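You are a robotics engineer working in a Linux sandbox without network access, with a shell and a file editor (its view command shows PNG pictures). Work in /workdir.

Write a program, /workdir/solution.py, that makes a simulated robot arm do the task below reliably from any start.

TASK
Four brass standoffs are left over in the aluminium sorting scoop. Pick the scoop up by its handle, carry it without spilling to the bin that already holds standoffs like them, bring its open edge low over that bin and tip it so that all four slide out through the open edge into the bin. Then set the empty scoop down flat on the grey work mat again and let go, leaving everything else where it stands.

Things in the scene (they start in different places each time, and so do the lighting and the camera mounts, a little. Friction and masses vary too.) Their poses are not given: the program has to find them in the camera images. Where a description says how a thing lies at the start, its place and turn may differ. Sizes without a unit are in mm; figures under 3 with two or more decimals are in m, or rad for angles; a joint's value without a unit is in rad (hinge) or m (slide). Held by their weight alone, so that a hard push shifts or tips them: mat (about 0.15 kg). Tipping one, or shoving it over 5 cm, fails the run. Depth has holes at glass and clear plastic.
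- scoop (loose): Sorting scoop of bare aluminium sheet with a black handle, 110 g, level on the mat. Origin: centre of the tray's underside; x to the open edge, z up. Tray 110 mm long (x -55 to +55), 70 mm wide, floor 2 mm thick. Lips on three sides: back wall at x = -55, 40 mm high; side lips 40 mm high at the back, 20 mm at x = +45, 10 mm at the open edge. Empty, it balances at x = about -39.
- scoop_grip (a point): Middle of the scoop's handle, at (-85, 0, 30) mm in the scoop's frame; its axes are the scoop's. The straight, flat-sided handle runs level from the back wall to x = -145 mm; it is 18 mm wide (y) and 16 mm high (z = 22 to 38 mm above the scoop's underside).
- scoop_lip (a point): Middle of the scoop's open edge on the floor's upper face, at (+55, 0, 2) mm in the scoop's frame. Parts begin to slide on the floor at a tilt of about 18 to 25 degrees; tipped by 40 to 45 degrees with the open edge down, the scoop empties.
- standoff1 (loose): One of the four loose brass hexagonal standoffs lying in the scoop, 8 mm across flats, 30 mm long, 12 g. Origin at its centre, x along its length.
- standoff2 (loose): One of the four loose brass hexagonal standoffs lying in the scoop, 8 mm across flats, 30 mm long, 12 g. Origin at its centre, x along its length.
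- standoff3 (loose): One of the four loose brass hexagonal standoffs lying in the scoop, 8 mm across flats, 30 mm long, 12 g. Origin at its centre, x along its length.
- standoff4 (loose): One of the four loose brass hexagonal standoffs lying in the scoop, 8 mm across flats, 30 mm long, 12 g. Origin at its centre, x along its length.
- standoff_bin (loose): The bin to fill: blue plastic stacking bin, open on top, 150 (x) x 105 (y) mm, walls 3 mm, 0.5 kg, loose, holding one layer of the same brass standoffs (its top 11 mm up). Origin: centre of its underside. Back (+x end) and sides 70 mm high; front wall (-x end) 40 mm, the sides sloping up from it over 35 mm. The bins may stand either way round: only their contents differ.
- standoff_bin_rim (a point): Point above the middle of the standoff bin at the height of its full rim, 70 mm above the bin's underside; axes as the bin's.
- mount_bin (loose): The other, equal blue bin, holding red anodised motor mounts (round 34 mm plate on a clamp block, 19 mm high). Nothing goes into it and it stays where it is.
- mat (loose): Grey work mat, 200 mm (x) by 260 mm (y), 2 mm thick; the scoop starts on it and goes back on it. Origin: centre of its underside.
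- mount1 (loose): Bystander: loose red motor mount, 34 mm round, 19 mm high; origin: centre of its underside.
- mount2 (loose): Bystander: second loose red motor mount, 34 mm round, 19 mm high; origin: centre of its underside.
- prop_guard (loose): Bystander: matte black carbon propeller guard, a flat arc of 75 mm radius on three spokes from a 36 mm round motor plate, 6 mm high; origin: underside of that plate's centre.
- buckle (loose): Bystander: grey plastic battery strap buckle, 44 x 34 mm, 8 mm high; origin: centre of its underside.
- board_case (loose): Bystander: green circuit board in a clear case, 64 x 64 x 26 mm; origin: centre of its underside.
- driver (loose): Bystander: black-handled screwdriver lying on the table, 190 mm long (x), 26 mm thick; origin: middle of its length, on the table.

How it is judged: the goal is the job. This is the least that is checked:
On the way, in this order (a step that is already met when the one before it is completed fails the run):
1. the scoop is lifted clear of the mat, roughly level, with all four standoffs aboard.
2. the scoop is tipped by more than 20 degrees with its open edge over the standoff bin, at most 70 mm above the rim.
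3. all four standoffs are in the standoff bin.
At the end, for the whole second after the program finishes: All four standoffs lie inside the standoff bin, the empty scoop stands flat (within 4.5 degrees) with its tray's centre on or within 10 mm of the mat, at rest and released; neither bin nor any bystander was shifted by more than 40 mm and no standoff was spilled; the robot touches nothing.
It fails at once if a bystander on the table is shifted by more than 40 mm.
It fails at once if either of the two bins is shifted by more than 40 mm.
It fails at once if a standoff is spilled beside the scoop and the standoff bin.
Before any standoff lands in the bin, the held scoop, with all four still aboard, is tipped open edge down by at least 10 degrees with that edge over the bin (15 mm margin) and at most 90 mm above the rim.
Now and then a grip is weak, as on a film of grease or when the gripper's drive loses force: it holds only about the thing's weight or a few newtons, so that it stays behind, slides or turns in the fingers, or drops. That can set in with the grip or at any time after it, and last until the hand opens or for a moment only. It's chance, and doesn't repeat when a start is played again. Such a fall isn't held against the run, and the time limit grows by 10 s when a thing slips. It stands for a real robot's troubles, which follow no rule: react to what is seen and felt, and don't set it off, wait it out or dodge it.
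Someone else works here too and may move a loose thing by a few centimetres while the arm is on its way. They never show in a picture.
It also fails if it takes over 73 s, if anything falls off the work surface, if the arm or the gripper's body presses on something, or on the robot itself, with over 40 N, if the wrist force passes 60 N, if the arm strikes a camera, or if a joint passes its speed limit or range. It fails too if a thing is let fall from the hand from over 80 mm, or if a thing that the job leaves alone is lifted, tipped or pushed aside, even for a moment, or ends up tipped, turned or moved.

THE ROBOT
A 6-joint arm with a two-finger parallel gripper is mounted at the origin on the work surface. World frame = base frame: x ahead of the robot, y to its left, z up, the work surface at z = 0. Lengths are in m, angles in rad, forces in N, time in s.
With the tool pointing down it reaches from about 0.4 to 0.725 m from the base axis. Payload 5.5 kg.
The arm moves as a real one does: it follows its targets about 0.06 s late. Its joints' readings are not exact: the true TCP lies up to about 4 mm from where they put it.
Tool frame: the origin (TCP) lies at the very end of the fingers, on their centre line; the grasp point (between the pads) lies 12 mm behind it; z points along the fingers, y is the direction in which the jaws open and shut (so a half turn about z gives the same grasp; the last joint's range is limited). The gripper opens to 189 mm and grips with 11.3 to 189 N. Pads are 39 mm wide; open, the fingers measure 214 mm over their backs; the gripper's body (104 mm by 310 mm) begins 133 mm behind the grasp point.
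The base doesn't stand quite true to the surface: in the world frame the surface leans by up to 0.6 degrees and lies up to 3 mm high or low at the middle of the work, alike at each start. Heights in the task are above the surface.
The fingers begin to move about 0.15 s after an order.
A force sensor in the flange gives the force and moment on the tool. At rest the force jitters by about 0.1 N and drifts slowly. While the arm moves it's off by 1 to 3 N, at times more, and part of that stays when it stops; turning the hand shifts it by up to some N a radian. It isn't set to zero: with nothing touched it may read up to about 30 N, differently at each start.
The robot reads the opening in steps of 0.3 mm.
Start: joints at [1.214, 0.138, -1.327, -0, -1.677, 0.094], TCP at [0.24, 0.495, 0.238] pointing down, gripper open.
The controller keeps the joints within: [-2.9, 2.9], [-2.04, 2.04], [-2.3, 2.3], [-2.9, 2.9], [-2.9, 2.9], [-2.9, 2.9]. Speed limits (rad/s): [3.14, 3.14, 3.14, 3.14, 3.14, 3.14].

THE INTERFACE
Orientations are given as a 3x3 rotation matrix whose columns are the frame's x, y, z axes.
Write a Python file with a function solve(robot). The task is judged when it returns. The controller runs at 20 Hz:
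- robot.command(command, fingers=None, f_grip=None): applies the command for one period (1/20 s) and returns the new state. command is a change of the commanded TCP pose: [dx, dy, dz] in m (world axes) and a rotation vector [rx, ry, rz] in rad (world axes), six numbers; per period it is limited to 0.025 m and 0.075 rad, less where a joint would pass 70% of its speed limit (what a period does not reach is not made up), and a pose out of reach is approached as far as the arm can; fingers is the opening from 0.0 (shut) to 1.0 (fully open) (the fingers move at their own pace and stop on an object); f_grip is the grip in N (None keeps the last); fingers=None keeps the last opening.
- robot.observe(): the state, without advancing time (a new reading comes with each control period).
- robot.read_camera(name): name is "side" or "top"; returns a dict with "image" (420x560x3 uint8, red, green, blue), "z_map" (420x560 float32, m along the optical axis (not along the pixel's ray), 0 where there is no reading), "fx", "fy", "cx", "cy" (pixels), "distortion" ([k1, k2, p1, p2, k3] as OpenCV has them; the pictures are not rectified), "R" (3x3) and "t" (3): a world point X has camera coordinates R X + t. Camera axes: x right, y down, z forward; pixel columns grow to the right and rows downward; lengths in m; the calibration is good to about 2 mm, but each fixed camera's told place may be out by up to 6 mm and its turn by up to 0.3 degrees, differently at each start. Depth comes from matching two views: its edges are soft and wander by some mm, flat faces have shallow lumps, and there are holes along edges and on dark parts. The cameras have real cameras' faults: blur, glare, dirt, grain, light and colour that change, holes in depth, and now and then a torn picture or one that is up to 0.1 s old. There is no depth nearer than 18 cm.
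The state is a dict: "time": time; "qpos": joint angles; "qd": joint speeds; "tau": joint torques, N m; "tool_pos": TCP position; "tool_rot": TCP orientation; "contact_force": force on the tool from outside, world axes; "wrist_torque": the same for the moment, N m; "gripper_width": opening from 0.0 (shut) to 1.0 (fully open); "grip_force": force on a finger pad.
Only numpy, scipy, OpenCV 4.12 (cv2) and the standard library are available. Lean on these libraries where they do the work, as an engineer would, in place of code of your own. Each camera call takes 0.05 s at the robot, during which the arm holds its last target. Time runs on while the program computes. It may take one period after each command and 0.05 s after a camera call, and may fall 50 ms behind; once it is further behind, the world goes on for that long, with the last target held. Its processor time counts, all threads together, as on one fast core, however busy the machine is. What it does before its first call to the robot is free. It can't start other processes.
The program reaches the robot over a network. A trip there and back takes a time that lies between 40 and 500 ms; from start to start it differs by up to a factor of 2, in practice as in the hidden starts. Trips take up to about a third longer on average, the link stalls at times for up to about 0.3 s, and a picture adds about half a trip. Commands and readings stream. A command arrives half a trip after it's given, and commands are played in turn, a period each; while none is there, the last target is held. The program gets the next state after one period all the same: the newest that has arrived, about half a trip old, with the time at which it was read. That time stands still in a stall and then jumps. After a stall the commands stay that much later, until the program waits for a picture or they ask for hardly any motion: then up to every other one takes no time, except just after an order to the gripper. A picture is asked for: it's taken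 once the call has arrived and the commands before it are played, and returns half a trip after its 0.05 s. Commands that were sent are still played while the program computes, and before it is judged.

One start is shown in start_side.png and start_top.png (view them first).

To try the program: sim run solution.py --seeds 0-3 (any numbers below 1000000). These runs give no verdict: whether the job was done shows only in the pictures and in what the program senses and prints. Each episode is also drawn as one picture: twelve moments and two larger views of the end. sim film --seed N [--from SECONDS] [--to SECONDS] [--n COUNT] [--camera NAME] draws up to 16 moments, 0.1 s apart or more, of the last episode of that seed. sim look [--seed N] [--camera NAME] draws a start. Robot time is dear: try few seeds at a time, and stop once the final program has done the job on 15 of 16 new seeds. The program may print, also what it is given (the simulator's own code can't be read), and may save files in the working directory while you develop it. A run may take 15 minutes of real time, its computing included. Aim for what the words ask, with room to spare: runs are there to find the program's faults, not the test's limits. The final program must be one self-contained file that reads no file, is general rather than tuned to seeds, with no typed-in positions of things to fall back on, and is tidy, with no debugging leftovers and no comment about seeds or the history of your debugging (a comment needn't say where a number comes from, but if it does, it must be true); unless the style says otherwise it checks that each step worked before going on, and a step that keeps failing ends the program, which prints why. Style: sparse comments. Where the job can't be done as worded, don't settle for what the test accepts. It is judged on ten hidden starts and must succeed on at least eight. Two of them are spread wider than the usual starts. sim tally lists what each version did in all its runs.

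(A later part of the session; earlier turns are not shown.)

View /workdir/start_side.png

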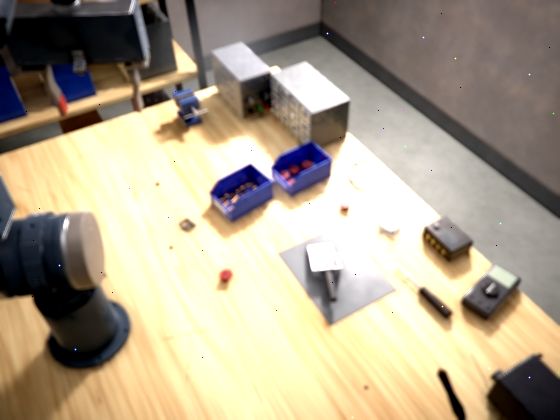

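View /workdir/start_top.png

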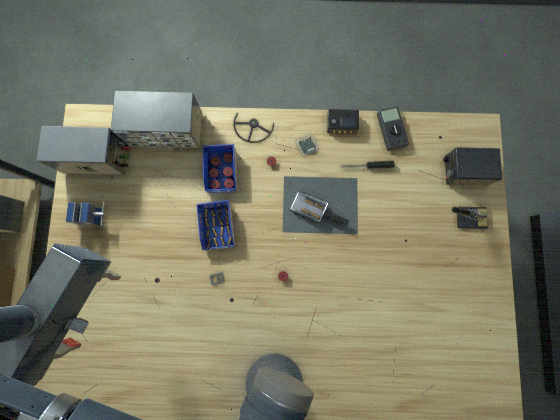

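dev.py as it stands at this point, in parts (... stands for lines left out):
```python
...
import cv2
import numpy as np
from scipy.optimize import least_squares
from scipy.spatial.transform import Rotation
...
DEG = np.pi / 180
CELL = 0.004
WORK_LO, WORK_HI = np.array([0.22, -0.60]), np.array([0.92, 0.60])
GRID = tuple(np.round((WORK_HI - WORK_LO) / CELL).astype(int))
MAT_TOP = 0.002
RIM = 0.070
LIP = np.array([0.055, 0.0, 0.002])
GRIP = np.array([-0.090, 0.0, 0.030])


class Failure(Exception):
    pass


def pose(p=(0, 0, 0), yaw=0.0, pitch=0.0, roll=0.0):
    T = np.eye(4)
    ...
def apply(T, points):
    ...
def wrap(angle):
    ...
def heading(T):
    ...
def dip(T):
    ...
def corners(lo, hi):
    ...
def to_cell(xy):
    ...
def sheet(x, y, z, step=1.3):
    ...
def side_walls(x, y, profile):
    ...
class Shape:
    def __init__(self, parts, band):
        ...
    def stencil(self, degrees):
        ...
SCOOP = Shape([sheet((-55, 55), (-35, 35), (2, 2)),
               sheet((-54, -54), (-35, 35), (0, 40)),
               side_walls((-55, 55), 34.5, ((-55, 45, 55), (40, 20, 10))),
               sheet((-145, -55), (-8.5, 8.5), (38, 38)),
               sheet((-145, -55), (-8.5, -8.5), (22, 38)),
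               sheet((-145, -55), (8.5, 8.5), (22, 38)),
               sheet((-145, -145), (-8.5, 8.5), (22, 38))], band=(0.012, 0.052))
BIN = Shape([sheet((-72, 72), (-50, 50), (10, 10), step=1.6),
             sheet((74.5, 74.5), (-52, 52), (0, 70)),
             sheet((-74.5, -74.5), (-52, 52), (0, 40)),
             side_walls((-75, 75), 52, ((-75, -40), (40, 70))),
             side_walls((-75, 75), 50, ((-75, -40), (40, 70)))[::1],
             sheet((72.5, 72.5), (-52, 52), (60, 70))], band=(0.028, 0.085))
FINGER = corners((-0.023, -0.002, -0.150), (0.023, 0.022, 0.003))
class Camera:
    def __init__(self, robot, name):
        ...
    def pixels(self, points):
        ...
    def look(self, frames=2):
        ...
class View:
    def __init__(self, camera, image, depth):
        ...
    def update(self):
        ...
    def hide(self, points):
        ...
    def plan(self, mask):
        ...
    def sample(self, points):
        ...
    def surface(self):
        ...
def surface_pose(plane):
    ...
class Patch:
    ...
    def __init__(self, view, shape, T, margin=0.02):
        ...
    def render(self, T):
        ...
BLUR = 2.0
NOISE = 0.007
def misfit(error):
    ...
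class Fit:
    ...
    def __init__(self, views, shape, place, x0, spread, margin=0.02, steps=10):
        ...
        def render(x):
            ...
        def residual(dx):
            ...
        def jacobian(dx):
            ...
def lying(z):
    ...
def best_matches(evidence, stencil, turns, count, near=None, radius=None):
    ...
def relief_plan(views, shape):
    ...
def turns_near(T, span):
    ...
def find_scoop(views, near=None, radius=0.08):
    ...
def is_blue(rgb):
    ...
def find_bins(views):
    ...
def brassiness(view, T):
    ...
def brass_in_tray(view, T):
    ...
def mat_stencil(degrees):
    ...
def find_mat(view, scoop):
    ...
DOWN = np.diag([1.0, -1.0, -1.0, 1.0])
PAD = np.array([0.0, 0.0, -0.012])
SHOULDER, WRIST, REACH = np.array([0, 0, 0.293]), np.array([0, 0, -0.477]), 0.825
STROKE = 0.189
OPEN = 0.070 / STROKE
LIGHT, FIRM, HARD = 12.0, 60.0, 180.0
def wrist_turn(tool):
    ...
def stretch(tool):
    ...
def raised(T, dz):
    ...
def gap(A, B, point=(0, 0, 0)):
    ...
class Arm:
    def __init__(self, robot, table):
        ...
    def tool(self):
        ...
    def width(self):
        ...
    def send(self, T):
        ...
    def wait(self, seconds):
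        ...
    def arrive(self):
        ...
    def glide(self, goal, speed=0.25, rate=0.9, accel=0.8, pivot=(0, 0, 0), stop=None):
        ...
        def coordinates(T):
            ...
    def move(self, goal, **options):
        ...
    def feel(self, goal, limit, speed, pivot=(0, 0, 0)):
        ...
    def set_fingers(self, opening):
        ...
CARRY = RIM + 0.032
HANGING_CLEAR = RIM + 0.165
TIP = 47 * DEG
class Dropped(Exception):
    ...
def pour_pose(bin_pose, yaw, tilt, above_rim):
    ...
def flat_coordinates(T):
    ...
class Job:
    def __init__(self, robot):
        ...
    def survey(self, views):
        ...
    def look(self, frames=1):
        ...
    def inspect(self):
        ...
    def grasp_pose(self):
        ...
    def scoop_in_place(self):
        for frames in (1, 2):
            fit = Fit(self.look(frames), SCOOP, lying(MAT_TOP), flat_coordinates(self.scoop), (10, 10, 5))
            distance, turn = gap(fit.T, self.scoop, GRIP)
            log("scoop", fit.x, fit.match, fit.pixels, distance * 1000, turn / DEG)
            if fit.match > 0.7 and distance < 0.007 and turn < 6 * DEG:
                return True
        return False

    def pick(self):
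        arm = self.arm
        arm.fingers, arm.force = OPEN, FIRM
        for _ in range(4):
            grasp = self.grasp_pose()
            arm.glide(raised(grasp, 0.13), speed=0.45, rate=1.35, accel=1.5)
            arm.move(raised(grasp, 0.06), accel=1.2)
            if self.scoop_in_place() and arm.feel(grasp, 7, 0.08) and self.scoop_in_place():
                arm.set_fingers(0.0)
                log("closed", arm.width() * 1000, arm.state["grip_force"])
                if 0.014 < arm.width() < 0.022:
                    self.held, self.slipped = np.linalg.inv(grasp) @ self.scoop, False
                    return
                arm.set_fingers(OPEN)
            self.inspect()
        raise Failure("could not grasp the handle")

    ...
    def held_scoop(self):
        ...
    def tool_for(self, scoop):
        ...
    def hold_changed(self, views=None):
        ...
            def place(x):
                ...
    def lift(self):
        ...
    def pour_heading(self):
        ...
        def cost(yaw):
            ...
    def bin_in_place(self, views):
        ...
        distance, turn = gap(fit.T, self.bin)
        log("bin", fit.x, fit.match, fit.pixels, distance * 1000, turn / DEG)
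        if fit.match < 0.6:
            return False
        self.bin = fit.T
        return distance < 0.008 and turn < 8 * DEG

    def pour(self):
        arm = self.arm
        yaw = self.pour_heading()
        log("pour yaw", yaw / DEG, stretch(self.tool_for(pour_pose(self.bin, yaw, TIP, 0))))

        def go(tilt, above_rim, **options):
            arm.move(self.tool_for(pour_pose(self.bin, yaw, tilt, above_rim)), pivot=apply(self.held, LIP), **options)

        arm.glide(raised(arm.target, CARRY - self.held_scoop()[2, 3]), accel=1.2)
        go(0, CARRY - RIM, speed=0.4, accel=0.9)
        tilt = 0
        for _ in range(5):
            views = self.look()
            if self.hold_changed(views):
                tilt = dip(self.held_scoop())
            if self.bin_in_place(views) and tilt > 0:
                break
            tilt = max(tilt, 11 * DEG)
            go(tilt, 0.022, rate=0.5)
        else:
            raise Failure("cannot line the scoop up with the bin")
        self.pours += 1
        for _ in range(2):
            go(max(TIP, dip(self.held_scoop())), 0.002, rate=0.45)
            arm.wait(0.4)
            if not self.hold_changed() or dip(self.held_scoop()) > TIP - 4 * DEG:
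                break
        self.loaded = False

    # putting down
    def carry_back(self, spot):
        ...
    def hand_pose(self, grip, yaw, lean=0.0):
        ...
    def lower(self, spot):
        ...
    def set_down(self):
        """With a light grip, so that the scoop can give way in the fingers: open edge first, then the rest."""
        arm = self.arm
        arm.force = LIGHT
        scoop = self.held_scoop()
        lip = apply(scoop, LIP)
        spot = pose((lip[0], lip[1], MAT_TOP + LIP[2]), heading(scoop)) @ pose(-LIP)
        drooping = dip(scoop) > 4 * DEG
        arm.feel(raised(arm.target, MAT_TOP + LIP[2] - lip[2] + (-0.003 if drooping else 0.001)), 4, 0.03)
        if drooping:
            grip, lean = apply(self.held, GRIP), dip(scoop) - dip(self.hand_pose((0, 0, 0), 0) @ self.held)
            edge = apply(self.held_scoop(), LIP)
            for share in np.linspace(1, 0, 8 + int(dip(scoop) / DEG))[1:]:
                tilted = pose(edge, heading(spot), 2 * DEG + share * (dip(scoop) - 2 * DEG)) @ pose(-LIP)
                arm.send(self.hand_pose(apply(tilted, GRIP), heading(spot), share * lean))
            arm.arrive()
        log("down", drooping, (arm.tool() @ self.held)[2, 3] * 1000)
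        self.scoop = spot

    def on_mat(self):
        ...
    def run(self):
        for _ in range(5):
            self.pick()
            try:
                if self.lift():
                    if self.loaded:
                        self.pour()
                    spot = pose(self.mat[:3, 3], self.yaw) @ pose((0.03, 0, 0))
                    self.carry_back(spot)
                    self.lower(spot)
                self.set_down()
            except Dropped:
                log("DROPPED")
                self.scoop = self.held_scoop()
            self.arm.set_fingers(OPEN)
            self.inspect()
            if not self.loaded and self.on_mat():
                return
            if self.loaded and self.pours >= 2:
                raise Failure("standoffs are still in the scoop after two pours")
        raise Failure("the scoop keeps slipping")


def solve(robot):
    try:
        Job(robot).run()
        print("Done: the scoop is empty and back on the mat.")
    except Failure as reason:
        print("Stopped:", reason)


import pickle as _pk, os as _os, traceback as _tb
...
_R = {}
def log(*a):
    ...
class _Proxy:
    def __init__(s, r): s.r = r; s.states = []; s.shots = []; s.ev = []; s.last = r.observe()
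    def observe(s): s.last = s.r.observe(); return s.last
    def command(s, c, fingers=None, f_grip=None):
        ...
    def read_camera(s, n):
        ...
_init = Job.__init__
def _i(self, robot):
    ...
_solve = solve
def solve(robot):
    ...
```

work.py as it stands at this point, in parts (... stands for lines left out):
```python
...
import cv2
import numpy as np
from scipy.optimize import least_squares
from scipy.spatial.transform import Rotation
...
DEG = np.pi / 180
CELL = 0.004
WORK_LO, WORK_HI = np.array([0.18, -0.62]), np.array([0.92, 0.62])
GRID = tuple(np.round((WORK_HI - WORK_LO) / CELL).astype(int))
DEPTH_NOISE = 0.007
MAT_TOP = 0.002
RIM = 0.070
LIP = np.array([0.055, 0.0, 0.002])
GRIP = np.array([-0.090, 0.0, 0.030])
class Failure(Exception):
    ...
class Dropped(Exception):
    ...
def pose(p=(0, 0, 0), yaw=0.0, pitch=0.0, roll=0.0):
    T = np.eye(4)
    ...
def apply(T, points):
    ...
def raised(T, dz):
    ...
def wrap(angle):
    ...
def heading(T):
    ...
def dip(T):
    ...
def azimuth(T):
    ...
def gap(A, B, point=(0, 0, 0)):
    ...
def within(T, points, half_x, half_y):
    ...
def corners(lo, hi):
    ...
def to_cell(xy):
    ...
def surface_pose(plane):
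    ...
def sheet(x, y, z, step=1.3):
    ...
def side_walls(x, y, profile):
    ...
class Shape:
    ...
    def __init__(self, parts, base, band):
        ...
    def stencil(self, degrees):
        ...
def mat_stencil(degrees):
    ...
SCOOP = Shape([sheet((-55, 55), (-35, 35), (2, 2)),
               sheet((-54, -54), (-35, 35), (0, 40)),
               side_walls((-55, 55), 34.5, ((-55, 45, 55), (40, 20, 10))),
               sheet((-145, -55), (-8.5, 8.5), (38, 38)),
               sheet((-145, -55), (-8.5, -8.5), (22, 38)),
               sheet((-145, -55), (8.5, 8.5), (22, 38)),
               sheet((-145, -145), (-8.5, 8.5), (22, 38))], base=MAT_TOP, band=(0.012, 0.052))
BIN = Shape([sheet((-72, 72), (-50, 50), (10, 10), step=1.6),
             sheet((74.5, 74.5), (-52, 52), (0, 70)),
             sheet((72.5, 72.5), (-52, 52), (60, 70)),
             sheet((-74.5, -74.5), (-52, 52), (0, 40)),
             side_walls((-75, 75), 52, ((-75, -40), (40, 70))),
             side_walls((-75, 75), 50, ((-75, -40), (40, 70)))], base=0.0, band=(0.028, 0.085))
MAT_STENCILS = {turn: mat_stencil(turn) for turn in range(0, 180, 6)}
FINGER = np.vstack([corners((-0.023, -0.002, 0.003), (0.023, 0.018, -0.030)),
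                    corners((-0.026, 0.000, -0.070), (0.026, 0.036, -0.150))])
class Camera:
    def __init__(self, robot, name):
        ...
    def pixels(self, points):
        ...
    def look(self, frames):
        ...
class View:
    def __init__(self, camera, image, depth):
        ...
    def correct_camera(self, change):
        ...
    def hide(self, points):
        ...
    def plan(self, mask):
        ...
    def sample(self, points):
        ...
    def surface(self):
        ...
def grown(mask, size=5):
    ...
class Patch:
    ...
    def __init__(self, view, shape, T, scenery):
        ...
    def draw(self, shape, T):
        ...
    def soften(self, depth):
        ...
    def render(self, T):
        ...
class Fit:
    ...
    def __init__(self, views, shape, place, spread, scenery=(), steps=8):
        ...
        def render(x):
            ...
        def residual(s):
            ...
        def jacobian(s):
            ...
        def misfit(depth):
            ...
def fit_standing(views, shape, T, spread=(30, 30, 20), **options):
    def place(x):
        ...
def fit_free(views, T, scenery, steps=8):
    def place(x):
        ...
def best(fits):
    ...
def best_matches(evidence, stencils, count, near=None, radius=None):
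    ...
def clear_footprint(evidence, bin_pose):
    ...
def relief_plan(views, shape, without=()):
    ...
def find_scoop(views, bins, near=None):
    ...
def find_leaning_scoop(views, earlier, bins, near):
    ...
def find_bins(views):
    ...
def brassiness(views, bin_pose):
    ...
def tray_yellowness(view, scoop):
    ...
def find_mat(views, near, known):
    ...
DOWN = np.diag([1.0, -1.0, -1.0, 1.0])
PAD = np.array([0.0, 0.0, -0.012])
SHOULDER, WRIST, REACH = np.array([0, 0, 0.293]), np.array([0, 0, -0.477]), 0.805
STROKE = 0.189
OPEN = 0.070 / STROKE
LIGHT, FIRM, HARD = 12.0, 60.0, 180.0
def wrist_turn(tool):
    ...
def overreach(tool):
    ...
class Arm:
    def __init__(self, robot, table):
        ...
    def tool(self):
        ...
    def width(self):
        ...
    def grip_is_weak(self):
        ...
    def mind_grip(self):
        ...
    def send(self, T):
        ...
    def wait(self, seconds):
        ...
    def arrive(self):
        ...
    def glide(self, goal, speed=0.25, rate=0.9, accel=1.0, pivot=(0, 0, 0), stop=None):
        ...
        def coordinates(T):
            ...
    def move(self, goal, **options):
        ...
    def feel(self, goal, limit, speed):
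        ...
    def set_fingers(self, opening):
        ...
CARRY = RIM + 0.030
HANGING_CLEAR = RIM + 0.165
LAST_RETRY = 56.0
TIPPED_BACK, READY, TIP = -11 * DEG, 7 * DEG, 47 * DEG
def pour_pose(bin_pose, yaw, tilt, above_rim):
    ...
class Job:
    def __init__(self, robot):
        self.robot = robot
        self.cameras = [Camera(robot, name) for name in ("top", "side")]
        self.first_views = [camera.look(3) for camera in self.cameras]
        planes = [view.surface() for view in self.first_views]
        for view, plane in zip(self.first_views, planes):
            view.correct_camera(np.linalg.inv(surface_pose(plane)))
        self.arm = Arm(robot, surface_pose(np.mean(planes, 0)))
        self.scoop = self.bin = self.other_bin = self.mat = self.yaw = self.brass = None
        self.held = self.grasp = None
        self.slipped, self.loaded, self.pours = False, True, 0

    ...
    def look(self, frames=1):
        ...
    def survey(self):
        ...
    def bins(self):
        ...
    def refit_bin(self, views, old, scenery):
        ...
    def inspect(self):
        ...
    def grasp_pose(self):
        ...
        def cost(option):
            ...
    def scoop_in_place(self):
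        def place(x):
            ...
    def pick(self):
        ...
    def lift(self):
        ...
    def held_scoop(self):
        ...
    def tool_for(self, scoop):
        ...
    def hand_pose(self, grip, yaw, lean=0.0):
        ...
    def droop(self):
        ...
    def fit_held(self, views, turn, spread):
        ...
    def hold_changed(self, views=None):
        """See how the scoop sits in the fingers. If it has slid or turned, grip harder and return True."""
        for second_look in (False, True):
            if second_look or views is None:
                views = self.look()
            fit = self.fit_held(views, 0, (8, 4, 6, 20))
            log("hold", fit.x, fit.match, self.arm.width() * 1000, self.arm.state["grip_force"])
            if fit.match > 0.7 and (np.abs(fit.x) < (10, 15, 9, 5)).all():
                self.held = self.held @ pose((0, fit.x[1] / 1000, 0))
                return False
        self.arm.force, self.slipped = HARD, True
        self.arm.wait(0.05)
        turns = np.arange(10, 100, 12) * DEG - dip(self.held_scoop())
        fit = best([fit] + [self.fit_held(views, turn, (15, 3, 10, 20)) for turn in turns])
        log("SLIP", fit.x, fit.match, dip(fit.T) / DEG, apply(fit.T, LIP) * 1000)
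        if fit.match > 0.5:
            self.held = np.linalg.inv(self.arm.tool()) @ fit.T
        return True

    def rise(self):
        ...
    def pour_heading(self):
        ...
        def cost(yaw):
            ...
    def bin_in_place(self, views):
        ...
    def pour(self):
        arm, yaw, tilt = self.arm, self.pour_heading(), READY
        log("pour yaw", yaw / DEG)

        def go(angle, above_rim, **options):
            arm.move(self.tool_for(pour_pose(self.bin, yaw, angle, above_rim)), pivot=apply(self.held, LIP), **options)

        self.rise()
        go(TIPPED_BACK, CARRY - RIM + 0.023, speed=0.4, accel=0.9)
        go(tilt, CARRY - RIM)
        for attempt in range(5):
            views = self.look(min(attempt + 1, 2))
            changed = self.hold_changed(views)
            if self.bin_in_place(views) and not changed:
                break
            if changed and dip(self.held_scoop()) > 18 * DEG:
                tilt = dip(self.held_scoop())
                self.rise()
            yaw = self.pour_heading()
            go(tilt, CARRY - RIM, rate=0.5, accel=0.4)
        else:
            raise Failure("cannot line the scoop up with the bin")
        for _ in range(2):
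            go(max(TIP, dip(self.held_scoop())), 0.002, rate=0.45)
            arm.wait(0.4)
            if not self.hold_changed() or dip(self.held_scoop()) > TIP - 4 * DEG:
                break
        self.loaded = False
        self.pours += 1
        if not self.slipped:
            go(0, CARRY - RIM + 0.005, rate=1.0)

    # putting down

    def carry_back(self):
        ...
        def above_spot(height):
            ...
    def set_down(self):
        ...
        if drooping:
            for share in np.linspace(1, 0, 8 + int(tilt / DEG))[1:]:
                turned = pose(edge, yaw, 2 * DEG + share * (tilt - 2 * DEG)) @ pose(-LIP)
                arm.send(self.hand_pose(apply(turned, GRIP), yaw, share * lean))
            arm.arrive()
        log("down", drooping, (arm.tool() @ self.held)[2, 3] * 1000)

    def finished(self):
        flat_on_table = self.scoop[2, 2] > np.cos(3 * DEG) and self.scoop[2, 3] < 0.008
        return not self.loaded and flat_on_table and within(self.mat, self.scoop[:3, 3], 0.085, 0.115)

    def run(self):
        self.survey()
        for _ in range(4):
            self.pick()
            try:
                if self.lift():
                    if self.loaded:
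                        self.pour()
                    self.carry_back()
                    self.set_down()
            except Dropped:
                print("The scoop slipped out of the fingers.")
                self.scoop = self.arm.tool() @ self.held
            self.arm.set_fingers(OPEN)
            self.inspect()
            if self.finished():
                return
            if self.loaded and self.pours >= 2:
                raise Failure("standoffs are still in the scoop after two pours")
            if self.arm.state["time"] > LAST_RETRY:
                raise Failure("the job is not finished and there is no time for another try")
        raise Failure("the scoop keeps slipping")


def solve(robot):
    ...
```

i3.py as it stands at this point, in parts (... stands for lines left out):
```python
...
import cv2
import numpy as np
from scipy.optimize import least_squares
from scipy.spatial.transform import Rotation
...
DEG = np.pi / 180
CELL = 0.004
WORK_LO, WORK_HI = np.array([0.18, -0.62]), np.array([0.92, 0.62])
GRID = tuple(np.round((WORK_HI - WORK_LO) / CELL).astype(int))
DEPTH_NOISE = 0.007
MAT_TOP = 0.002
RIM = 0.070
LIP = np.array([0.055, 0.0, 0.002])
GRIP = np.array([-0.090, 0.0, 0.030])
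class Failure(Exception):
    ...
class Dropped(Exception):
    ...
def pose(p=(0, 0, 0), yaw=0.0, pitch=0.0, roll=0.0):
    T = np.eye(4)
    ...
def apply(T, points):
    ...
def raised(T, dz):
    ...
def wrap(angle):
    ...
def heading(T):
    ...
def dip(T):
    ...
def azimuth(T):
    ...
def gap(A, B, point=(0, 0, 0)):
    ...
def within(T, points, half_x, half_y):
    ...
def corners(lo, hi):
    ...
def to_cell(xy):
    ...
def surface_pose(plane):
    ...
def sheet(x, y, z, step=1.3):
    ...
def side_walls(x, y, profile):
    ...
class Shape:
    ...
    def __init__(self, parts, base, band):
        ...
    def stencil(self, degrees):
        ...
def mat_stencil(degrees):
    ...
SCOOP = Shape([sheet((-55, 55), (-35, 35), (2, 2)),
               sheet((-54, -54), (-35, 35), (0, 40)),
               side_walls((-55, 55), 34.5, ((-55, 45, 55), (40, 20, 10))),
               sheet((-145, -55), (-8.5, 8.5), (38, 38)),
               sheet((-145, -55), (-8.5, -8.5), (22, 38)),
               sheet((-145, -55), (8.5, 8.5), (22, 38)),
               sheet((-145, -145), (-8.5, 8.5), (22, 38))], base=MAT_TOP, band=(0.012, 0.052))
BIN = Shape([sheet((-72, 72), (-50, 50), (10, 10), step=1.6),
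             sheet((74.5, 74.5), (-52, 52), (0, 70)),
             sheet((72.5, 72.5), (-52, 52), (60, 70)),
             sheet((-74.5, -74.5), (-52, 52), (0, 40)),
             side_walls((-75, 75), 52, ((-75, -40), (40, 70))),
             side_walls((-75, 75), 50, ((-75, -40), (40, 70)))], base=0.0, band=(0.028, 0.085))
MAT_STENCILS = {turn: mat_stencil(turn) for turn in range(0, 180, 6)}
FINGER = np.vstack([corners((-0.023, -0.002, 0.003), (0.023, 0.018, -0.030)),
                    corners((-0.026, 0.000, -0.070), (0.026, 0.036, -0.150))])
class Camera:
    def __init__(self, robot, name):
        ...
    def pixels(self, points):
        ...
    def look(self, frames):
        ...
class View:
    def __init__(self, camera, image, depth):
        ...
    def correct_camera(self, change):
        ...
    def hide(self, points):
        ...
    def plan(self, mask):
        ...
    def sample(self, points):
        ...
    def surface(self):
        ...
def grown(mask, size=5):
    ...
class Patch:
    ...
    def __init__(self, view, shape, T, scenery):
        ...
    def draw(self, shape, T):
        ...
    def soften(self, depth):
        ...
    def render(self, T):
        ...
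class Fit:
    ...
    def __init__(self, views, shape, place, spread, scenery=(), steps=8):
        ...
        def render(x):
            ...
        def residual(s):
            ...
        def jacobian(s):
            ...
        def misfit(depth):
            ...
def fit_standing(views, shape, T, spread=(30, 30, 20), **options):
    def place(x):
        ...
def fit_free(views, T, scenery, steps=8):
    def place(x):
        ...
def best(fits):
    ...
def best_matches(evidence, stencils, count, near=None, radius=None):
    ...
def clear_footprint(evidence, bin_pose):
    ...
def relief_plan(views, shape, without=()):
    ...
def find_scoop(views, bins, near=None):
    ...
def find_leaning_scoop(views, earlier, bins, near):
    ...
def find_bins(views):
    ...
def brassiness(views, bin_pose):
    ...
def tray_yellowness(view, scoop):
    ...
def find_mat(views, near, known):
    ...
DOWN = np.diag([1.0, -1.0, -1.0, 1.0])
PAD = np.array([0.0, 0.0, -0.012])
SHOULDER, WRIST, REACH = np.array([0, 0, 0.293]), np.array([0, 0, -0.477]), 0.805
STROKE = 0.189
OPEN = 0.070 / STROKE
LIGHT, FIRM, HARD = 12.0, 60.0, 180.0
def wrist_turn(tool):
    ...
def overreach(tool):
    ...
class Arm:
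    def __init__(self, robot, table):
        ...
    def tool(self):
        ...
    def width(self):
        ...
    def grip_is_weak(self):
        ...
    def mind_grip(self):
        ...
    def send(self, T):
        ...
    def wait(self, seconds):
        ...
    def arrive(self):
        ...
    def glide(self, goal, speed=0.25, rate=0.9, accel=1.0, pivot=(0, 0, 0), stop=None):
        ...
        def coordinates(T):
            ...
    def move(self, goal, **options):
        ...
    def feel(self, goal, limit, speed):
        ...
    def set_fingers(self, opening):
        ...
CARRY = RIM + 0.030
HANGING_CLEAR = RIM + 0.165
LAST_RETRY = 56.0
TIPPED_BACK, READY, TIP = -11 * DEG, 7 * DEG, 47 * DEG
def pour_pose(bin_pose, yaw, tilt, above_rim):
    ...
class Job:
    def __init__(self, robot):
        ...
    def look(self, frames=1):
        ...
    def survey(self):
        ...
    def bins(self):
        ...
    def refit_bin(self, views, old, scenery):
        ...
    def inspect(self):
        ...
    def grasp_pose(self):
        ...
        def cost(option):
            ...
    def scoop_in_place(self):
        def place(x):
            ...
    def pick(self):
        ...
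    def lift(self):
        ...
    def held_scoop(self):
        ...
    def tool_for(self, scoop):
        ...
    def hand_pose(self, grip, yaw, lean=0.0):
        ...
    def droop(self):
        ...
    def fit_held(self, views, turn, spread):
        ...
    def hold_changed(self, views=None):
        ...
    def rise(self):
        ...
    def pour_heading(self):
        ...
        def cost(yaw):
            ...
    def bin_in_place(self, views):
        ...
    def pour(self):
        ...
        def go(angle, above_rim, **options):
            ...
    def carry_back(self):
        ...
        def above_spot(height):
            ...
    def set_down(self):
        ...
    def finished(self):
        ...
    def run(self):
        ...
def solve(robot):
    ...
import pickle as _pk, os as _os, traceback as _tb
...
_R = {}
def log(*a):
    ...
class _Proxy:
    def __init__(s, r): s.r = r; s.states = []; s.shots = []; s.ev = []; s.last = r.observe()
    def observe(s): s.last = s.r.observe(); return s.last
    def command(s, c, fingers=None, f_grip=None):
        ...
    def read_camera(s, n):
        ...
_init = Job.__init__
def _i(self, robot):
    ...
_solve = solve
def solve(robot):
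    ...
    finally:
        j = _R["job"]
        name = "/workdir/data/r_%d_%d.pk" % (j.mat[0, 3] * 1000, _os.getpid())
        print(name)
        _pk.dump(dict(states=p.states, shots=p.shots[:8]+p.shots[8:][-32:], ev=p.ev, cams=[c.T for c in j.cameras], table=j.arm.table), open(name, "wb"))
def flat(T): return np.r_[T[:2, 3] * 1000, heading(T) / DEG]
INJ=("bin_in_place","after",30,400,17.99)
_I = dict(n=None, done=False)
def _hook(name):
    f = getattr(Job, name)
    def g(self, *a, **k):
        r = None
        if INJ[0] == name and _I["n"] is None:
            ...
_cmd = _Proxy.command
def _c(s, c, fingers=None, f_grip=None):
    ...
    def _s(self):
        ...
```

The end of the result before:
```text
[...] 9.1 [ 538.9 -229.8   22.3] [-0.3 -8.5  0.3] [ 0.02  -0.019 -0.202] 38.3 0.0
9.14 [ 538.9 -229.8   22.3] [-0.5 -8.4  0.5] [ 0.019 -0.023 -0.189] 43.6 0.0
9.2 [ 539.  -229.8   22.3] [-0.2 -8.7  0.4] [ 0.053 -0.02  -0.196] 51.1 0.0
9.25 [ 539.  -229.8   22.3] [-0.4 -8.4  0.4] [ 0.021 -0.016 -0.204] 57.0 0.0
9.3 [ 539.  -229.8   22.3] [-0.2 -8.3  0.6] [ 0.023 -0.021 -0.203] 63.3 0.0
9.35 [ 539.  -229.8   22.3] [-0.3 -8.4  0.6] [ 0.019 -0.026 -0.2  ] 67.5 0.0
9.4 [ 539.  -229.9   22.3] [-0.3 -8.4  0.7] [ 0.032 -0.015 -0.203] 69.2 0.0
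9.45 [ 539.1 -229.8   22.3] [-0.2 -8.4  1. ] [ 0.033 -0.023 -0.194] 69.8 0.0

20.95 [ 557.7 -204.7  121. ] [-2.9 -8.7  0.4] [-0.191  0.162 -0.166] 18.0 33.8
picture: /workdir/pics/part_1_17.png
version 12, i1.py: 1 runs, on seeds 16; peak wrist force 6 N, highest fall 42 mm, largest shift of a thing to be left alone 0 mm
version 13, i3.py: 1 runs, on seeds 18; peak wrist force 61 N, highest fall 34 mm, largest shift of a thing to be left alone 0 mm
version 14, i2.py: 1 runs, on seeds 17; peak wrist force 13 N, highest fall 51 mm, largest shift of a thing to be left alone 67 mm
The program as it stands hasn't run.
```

```bash
cd /workdir; python3 - <<'E'
s=open('work.py').read()
def rep(a,b):
    global s
    assert s.count(a)==1,a
    s=s.replace(a,b)
rep("GRIP = np.array([-0.090,","GRIP = np.array([-0.088,")
rep("distance < 0.007 and turn < 6 * DEG","distance < 0.010 and turn < 7 * DEG")
a=s.index("    def rise(");b=s.index("    # pouring")
s=s[:a]+'''    def clearance(self):
        return apply(self.held_scoop(), SCOOP.points[::20])[:, 2].min()

    def rise(self):
        self.arm.glide(raised(self.arm.target, max(CARRY - self.clearance(), 0)), accel=1.2)

'''+s[b:]
a=s.index("    def pour(self):");b=s.index("    def finished(")
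s=s[:a]+'''    def bring_edge(self, yaw, tilt, above_rim, **options):
        self.arm.move(self.tool_for(pour_pose(self.bin, yaw, tilt, above_rim)), pivot=apply(self.held, LIP), **options)

    def line_up(self):
        """Carry the scoop to the bin, open edge up. False if it has swung down on the way."""
        yaw = self.pour_heading()
        self.rise()
        self.bring_edge(yaw, TIPPED_BACK, CARRY - RIM + 0.023, speed=0.4, accel=0.9)
        self.bring_edge(yaw, READY, CARRY - RIM)
        for attempt in range(5):
            views = self.look(min(attempt + 1, 2))
            changed = self.hold_changed(views)
            if self.bin_in_place(views) and not changed:
                return True
            scoop = self.held_scoop()
            if dip(scoop) > 20 * DEG:
                self.may_have_spilled = True
                if within(self.bin, apply(scoop, LIP), 0.075, 0.052):
                    return True
                if dip(scoop) > 35 * DEG:
                    return False
            if not within(self.bin, apply(scoop, LIP), 0.06, 0.04):
                self.rise()
            self.bring_edge(self.pour_heading(), READY, CARRY - RIM, rate=0.5, accel=0.4)
        raise Failure("cannot line the scoop up with the bin")

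    def pour(self):
        if self.line_up():
            yaw = heading(self.held_scoop())
            for _ in range(2):
                self.bring_edge(yaw, max(TIP, dip(self.held_scoop())), 0.002, rate=0.45)
                self.arm.wait(0.4)
                if not self.hold_changed() or dip(self.held_scoop()) > TIP - 4 * DEG:
                    break
        self.loaded = False
        self.pours += 1

    # putting down

    def carry_back(self):
        """To just above the mat. A scoop that has slipped stays tilted, and so high that it may swing down."""
        arm, grip = self.arm, apply(self.held, GRIP)
        edge = apply(pose(np.r_[self.mat[:2, 3], MAT_TOP], self.yaw), LIP + (0.03, 0, 0))

        def above_mat(height):
            tilt = np.clip(dip(self.held_scoop()), 0, 45 * DEG) if self.slipped else 0
            tool = self.hand_pose((0, 0, 0), self.yaw, max(tilt - self.droop(), -25 * DEG))
            tool[:3, 3] += edge + (0, 0, height) - apply(tool @ self.held, LIP)
            return tool

        def at_grip_height(tool, z):
            return raised(tool, z - apply(tool, grip)[2])

        if self.slipped:
            arm.glide(at_grip_height(arm.target, HANGING_CLEAR), accel=0.6)
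            arm.move(at_grip_height(above_mat(0), HANGING_CLEAR), accel=0.6, pivot=grip)
            self.hold_changed()
        else:
            if dip(self.held_scoop()) > 40 * DEG and within(self.bin, apply(self.held_scoop(), LIP), 0.075, 0.052):
                arm.glide(raised(self.tool_for(pose(apply(self.held_scoop(), LIP), heading(self.held_scoop())) @ pose(-LIP)), 0.035), pivot=apply(self.held, LIP))
            self.rise()
            arm.glide(above_mat(CARRY + 0.005), speed=0.4, pivot=grip)
        for height in (0.028, 0.02):
            arm.move(above_mat(height), accel=0.6, pivot=apply(self.held, LIP))
            if not self.hold_changed() or self.clearance() < 0.03:
                return

    def set_down(self):
        """With a light grip, so that a tilted scoop turns level in the fingers about its open edge."""
        arm, scoop = self.arm, self.held_scoop()
        arm.force = LIGHT
        tilt, yaw, lean = dip(scoop), heading(scoop), dip(scoop) - self.droop()
        tilted = tilt > 4 * DEG
        rest = arm.wait(0.1)[2]
        arm.feel(raised(arm.target, MAT_TOP - self.clearance() + (-0.003 if tilted else 0.0005)), 4, 0.035)
        edge = apply(self.held_scoop(), LIP)
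        self.scoop = pose(edge, yaw) @ pose(-LIP)
        if tilted:
            for s in np.linspace(1, 0, 12 + int(tilt / DEG))[1:]:
                share = s * s * (3 - 2 * s)
                turned = pose(edge, yaw, 3 * DEG + share * (tilt - 3 * DEG)) @ pose(-LIP)
                arm.send(self.hand_pose(apply(turned, GRIP), yaw, share * lean))
                if arm.state["contact_force"][2] - rest > 15:
                    arm.glide(arm.tool(), accel=3.0)
                    break
            arm.wait(0.2)
        log("down", tilted, (arm.tool() @ self.held)[2, 3] * 1000)

'''+s[b:]
rep('''            if dip(self.held_scoop()) > 40 * DEG and within(self.bin, apply(self.held_scoop(), LIP), 0.075, 0.052):
                arm.glide(raised(self.tool_for(pose(apply(self.held_scoop(), LIP), heading(self.held_scoop())) @ pose(-LIP)), 0.035), pivot=apply(self.held, LIP))
''','')
rep('''                    break
        self.loaded = False
''','''                    break
            if not self.slipped:
                self.bring_edge(yaw, 0, CARRY - RIM + 0.005, rate=1.0)
        self.loaded = False
''')
rep("        self.slipped, self.loaded, self.pours = False, True, 0\n","        self.slipped = self.may_have_spilled = False\n        self.loaded, self.pours = True, 0\n")
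rep('''        for _ in range(4):
            self.pick()
            try:
                if self.lift():
                    if self.loaded:
''','''        for _ in range(5):
            self.pick()
            lifted = False
            try:
                lifted = self.lift()
                if lifted:
                    if self.loaded:
''')
rep('''                self.scoop = self.arm.tool() @ self.held
''','''                self.scoop = self.arm.tool() @ self.held
                self.may_have_spilled |= lifted and self.loaded
''')
rep('''        arm.force = LIGHT
        arm.feel(self.grasp''','''        print("The grip gave way at lift-off; gripping again.")
        arm.force = LIGHT
        arm.feel(self.grasp''')
rep('''        if fit.match > 0.5:
''','''        print("The scoop has moved in the fingers.")
        if fit.match > 0.5:
''')
rep('''        Job(robot).run()
        print("Done: the scoop is empty and back on the mat.")
    except Failure as reason:
        print("Stopped:", reason)
''','''        job = Job(robot)
        job.run()
    except Failure as reason:
        print("Stopped:", reason)
        return
    if job.may_have_spilled:
        print("The scoop is empty and back on the mat, but it slipped while loaded: standoffs may have been spilled.")
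    else:
        print("Done: poured, and the scoop is empty and back on the mat.")
''')
open('work.py','w').write(s)
E
mk(){ (cat work.py p_dev.py; echo "INJ=$2"; cat p_inj.py) > $1.py; }
mk i1 '("bin_in_place","after",30,400,17.997)'; mk i2 '("pour","before",14,4,17.985)'; mk i3 '("bin_in_place","after",30,400,17.99)'; mk i4 '("carry_back","before",2,400,17.996)'
sim run i1.py --seeds 19 >o1 2>&1 & sim run i2.py --seeds 20 >o2 2>&1 & sim run i3.py --seeds 18 > o3 2>&1 & sim run i4.py --seeds 21 > o4 2>&1 & wait; cat o1 o2 o3 o4; sim tally | tail -5
```

```text
seed 19: ran (32.79 s, 1.56 s of it while the program computed)
  peaks (forces smoothed over 0.04 s; joint_speed as a share of its limit): {'wrist_N': 8.69, 'joint_speed': 0.22}
  printed:
      1.1 survey [0.96, 0.94, 0.92, 0.94, 0.91, 0.86]
      1.1 survey [ 533.8 -225.9  103.4] [654.1  30.4   7.2] [628.6 250.8 -11.5] [ 552. -260.   -0.] 0.094 -0.038 -0.132
      6.4 scoop [-0.9  2.5  1.2] 0.938 1.105 1.223
      8.0 scoop [-1.1  1.9  0.3] 0.844 1.833 0.327
      8.8 closed 17.699 60.0
      9.7 hold [-2.1 -6.4  1.4  1.3] 0.942 17.699 59.999
     13.1 hold [-1.   0.6  0.2 -1.2] 0.898 17.699 60.001
     13.1 bin [654.3  28.8   4.5] 0.884 1.624 2.616
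     14.7 INJECT
     16.6 hold [ 1.4  0.  -0.4 12.8] 0.906 18.027 1.681
     16.8 hold [ 7.1 -0.2 -1.6 12.7] 0.922 18.027 1.68
     16.9 SLIP [ 5.9  0.5 -0.7  2.1] 0.937 60.188 [663.5  -7.2  53.3]
    The scoop has moved in the fingers.
     20.1 hold [ 2.5 -1.7 -7.   9. ] 0.907 18.027 1.67
     20.3 hold [-1.3 -1.5 -7.   9.7] 0.854 18.027 1.671
     20.4 SLIP [-1.8 -1.4 -6.  -2.5] 0.859 55.522 [ 540.6 -205.    99. ]
    The scoop has moved in the fingers.
     21.8 hold [ 1.3  4.1  1.3 16.7] 0.793 18.027 1.647
     22.1 hold [ 4.4  3.1 -4.  15.6] 0.817 18.027 1.646
     22.1 SLIP [-0.   3.4 -1.1  3.5] 0.869 61.477 [ 537.8 -215.5   13.3]
    The scoop has moved in the fingers.
     27.1 down True -45.808
     31.3 inspect [ 551.4 -266.9  103.8] 0.913 3243.339 0.0
    Done: poured, and the scoop is empty and back on the mat.
    /workdir/data/r_552_23103.pk
seed 19 drawn, picture: /workdir/pics/film_34_19.png
1 run
seed 20: ran (28.37 s, 1.1 s of it while the program computed)
  peaks (forces smoothed over 0.04 s; joint_speed as a share of its limit): {'wrist_N': 7.27, 'joint_speed': 0.26}
  printed:
      1.1 survey [0.98, 0.99, 0.88, 0.86, 0.88, 0.88]
      1.1 survey [ 408.3 -195.7   70.5] [522.2  60.2  15.3] [528.2 303.4  -8. ] [ 408. -228.   -0.] 0.097 -0.012 -0.094
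      6.2 scoop [-0.6  0.5  0.9] 0.974 1.107 0.924
      8.0 scoop [-0.3 -0.1  0. ] 0.937 0.377 0.026
      8.8 closed 17.699 59.999
      9.7 hold [ 2.6 -1.6  3.1  1.9] 0.944 17.699 60.0
     10.4 INJECT
     13.2 hold [ 10.8  -0.7 -15.5  24.8] 0.593 17.371 180.0
     13.5 hold [ 18.9  -8.8 -18.   20. ] 0.382 17.371 180.004
     13.6 SLIP [ 1.  -0.2 -2.1  0.1] 0.916 46.094 [543.3  -4.8  21. ]
    The scoop has moved in the fingers.
     13.6 bin [519.   86.6  18.6] 0.829 26.677 3.236
     16.7 hold [10.7 -0.6 -6.8 -5.9] 0.887 17.371 179.998
     16.9 hold [-1.   0.3 -3.7 -3.6] 0.904 17.371 179.999
     18.3 hold [-3.1 -2.2 -4.7 -3.7] 0.848 17.371 180.001
     22.9 down True -44.844
     26.9 inspect [ 421.  -198.6   69.5] 0.959 2868.21 0.0
    The scoop is empty and back on the mat, but it slipped while loaded: standoffs may have been spilled.
    /workdir/data/r_408_23106.pk
seed 20 drawn, picture: /workdir/pics/film_35_20.png
1 run
seed 18: ran (33.49 s, 1.48 s of it while the program computed)
  peaks (forces smoothed over 0.04 s; joint_speed as a share of its limit): {'wrist_N': 12.2, 'joint_speed': 0.24}
  printed:
      1.0 survey [0.97, 0.9, 0.9, 0.87, 0.9, 0.91]
      1.0 survey [ 530.2 -140.4   95.6] [610.2 300.7  -4.1] [539.9  97.5  -9.6] [ 544. -188.   -0.] 0.096 0.0 -0.103
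      5.6 scoop [ 4.  -3.9 -2.3] 0.928 4.124 2.305
      7.2 scoop [ 5.1 -7.3 -4.5] 0.879 5.427 4.498
      7.9 closed 17.699 60.0
      8.8 hold [ 2.8  1.5 -2.  -0.4] 0.961 17.699 60.001
     12.8 hold [ 1.7 -2.2 -1.9  1.2] 0.909 17.699 60.0
     12.8 bin [609.3 299.3  -5.4] 0.923 1.643 1.262
     14.4 INJECT
     16.0 hold [-0.1 -1.   0.2  9.6] 0.95 18.027 1.947
     16.4 hold [ 0.5 -2.3 -1.4 10.1] 0.875 18.027 1.946
     16.4 SLIP [  1.1  -2.5  -2.8 -13.7] 0.885 56.369 [627.4 268.6  58.8]
    The scoop has moved in the fingers.
     20.4 hold [ 1.3  2.2 -6.4 11.7] 0.857 18.027 1.928
     20.6 hold [ 5.4  3.5 -9.3 10.5] 0.802 18.027 1.929
     20.6 SLIP [  1.2   5.4  -3.2 -21.4] 0.848 60.644 [ 534.  -140.8   93.9]
    The scoop has moved in the fingers.
     22.2 hold [-4.8 -0.6  3.4 21.3] 0.91 18.027 1.887
     22.4 hold [ 7.8 -1.5 -4.1 19.6] 0.871 18.027 1.889
     22.5 SLIP [-2.2  0.3  3.6 -3.1] 0.942 66.897 [ 540.3 -153.3   14.8]
    The scoop has moved in the fingers.
     27.7 down True -42.372
     31.7 inspect [ 549.5 -207.9   95.5] 0.949 3010.401 0.0
    Done: poured, and the scoop is empty and back on the mat.
    /workdir/data/r_544_23110.pk
seed 18 drawn, picture: /workdir/pics/film_37_18.png
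1 run
seed 21: ran (30.12 s, 0.92 s of it while the program computed)
  peaks (forces smoothed over 0.04 s; joint_speed as a share of its limit): {'wrist_N': 5.63, 'joint_speed': 0.35}
  printed:
      1.3 survey [0.93, 0.98, 0.88, 0.93, 0.9, 0.87]
      1.3 survey [ 562.3 -273.3   85. ] [471.7 104.2  20.3] [594.  293.3  -3.5] [ 580. -312.   -0.] 0.101 -0.001 -0.124
      6.6 scoop [-0.  -0.1  0. ] 0.936 0.141 0.043
      8.4 scoop [ 2.2 -0.1  0.2] 0.918 2.21 0.218
      9.2 closed 17.699 59.954
     10.4 hold [ 2.3  0.1 -2.7 -1.5] 0.978 17.699 59.951
     14.1 hold [ 3.3 -2.3 -1.9  0.7] 0.908 17.699 59.952
     14.1 bin [470.  103.1  18.8] 0.927 2.025 1.415
     17.3 hold [13.9 -0.6 -4.  -1.9] 0.91 17.699 59.999
     17.6 hold [ 7.1 -1.6 -0.8  1.2] 0.883 17.699 60.0
     19.2 INJECT
     22.0 hold [  4.5   5.3 -11.5   7.6] 0.934 18.027 1.8
     22.3 hold [ 6.   4.7 -9.8  8.4] 0.889 18.027 1.797
     22.4 SLIP [  6.6   5.1  -8.  -36.6] 0.899 9.382 [ 582.4 -226.3    1.2]
    The scoop has moved in the fingers.
     24.4 down True -8.685
     28.7 inspect [ 578.4 -283.3   84.7] 0.929 3303.321 0.0
    Done: poured, and the scoop is empty and back on the mat.
    /workdir/data/r_576_23107.pk
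seed 21 drawn, picture: /workdir/pics/film_36_21.png
1 run
version 15, i2.py: 1 runs, on seeds 20; peak wrist force 7 N, highest fall 36 mm, largest shift of a thing to be left alone 26 mm
version 16, i4.py: 1 runs, on seeds 21; peak wrist force 6 N, highest fall 42 mm, largest shift of a thing to be left alone 0 mm
version 17, i1.py: 1 runs, on seeds 19; peak wrist force 9 N, highest fall 42 mm, largest shift of a thing to be left alone 0 mm
version 18, i3.py: 1 runs, on seeds 18; peak wrist force 12 N, highest fall 37 mm, largest shift of a thing to be left alone 0 mm
The program as it stands hasn't run.
```

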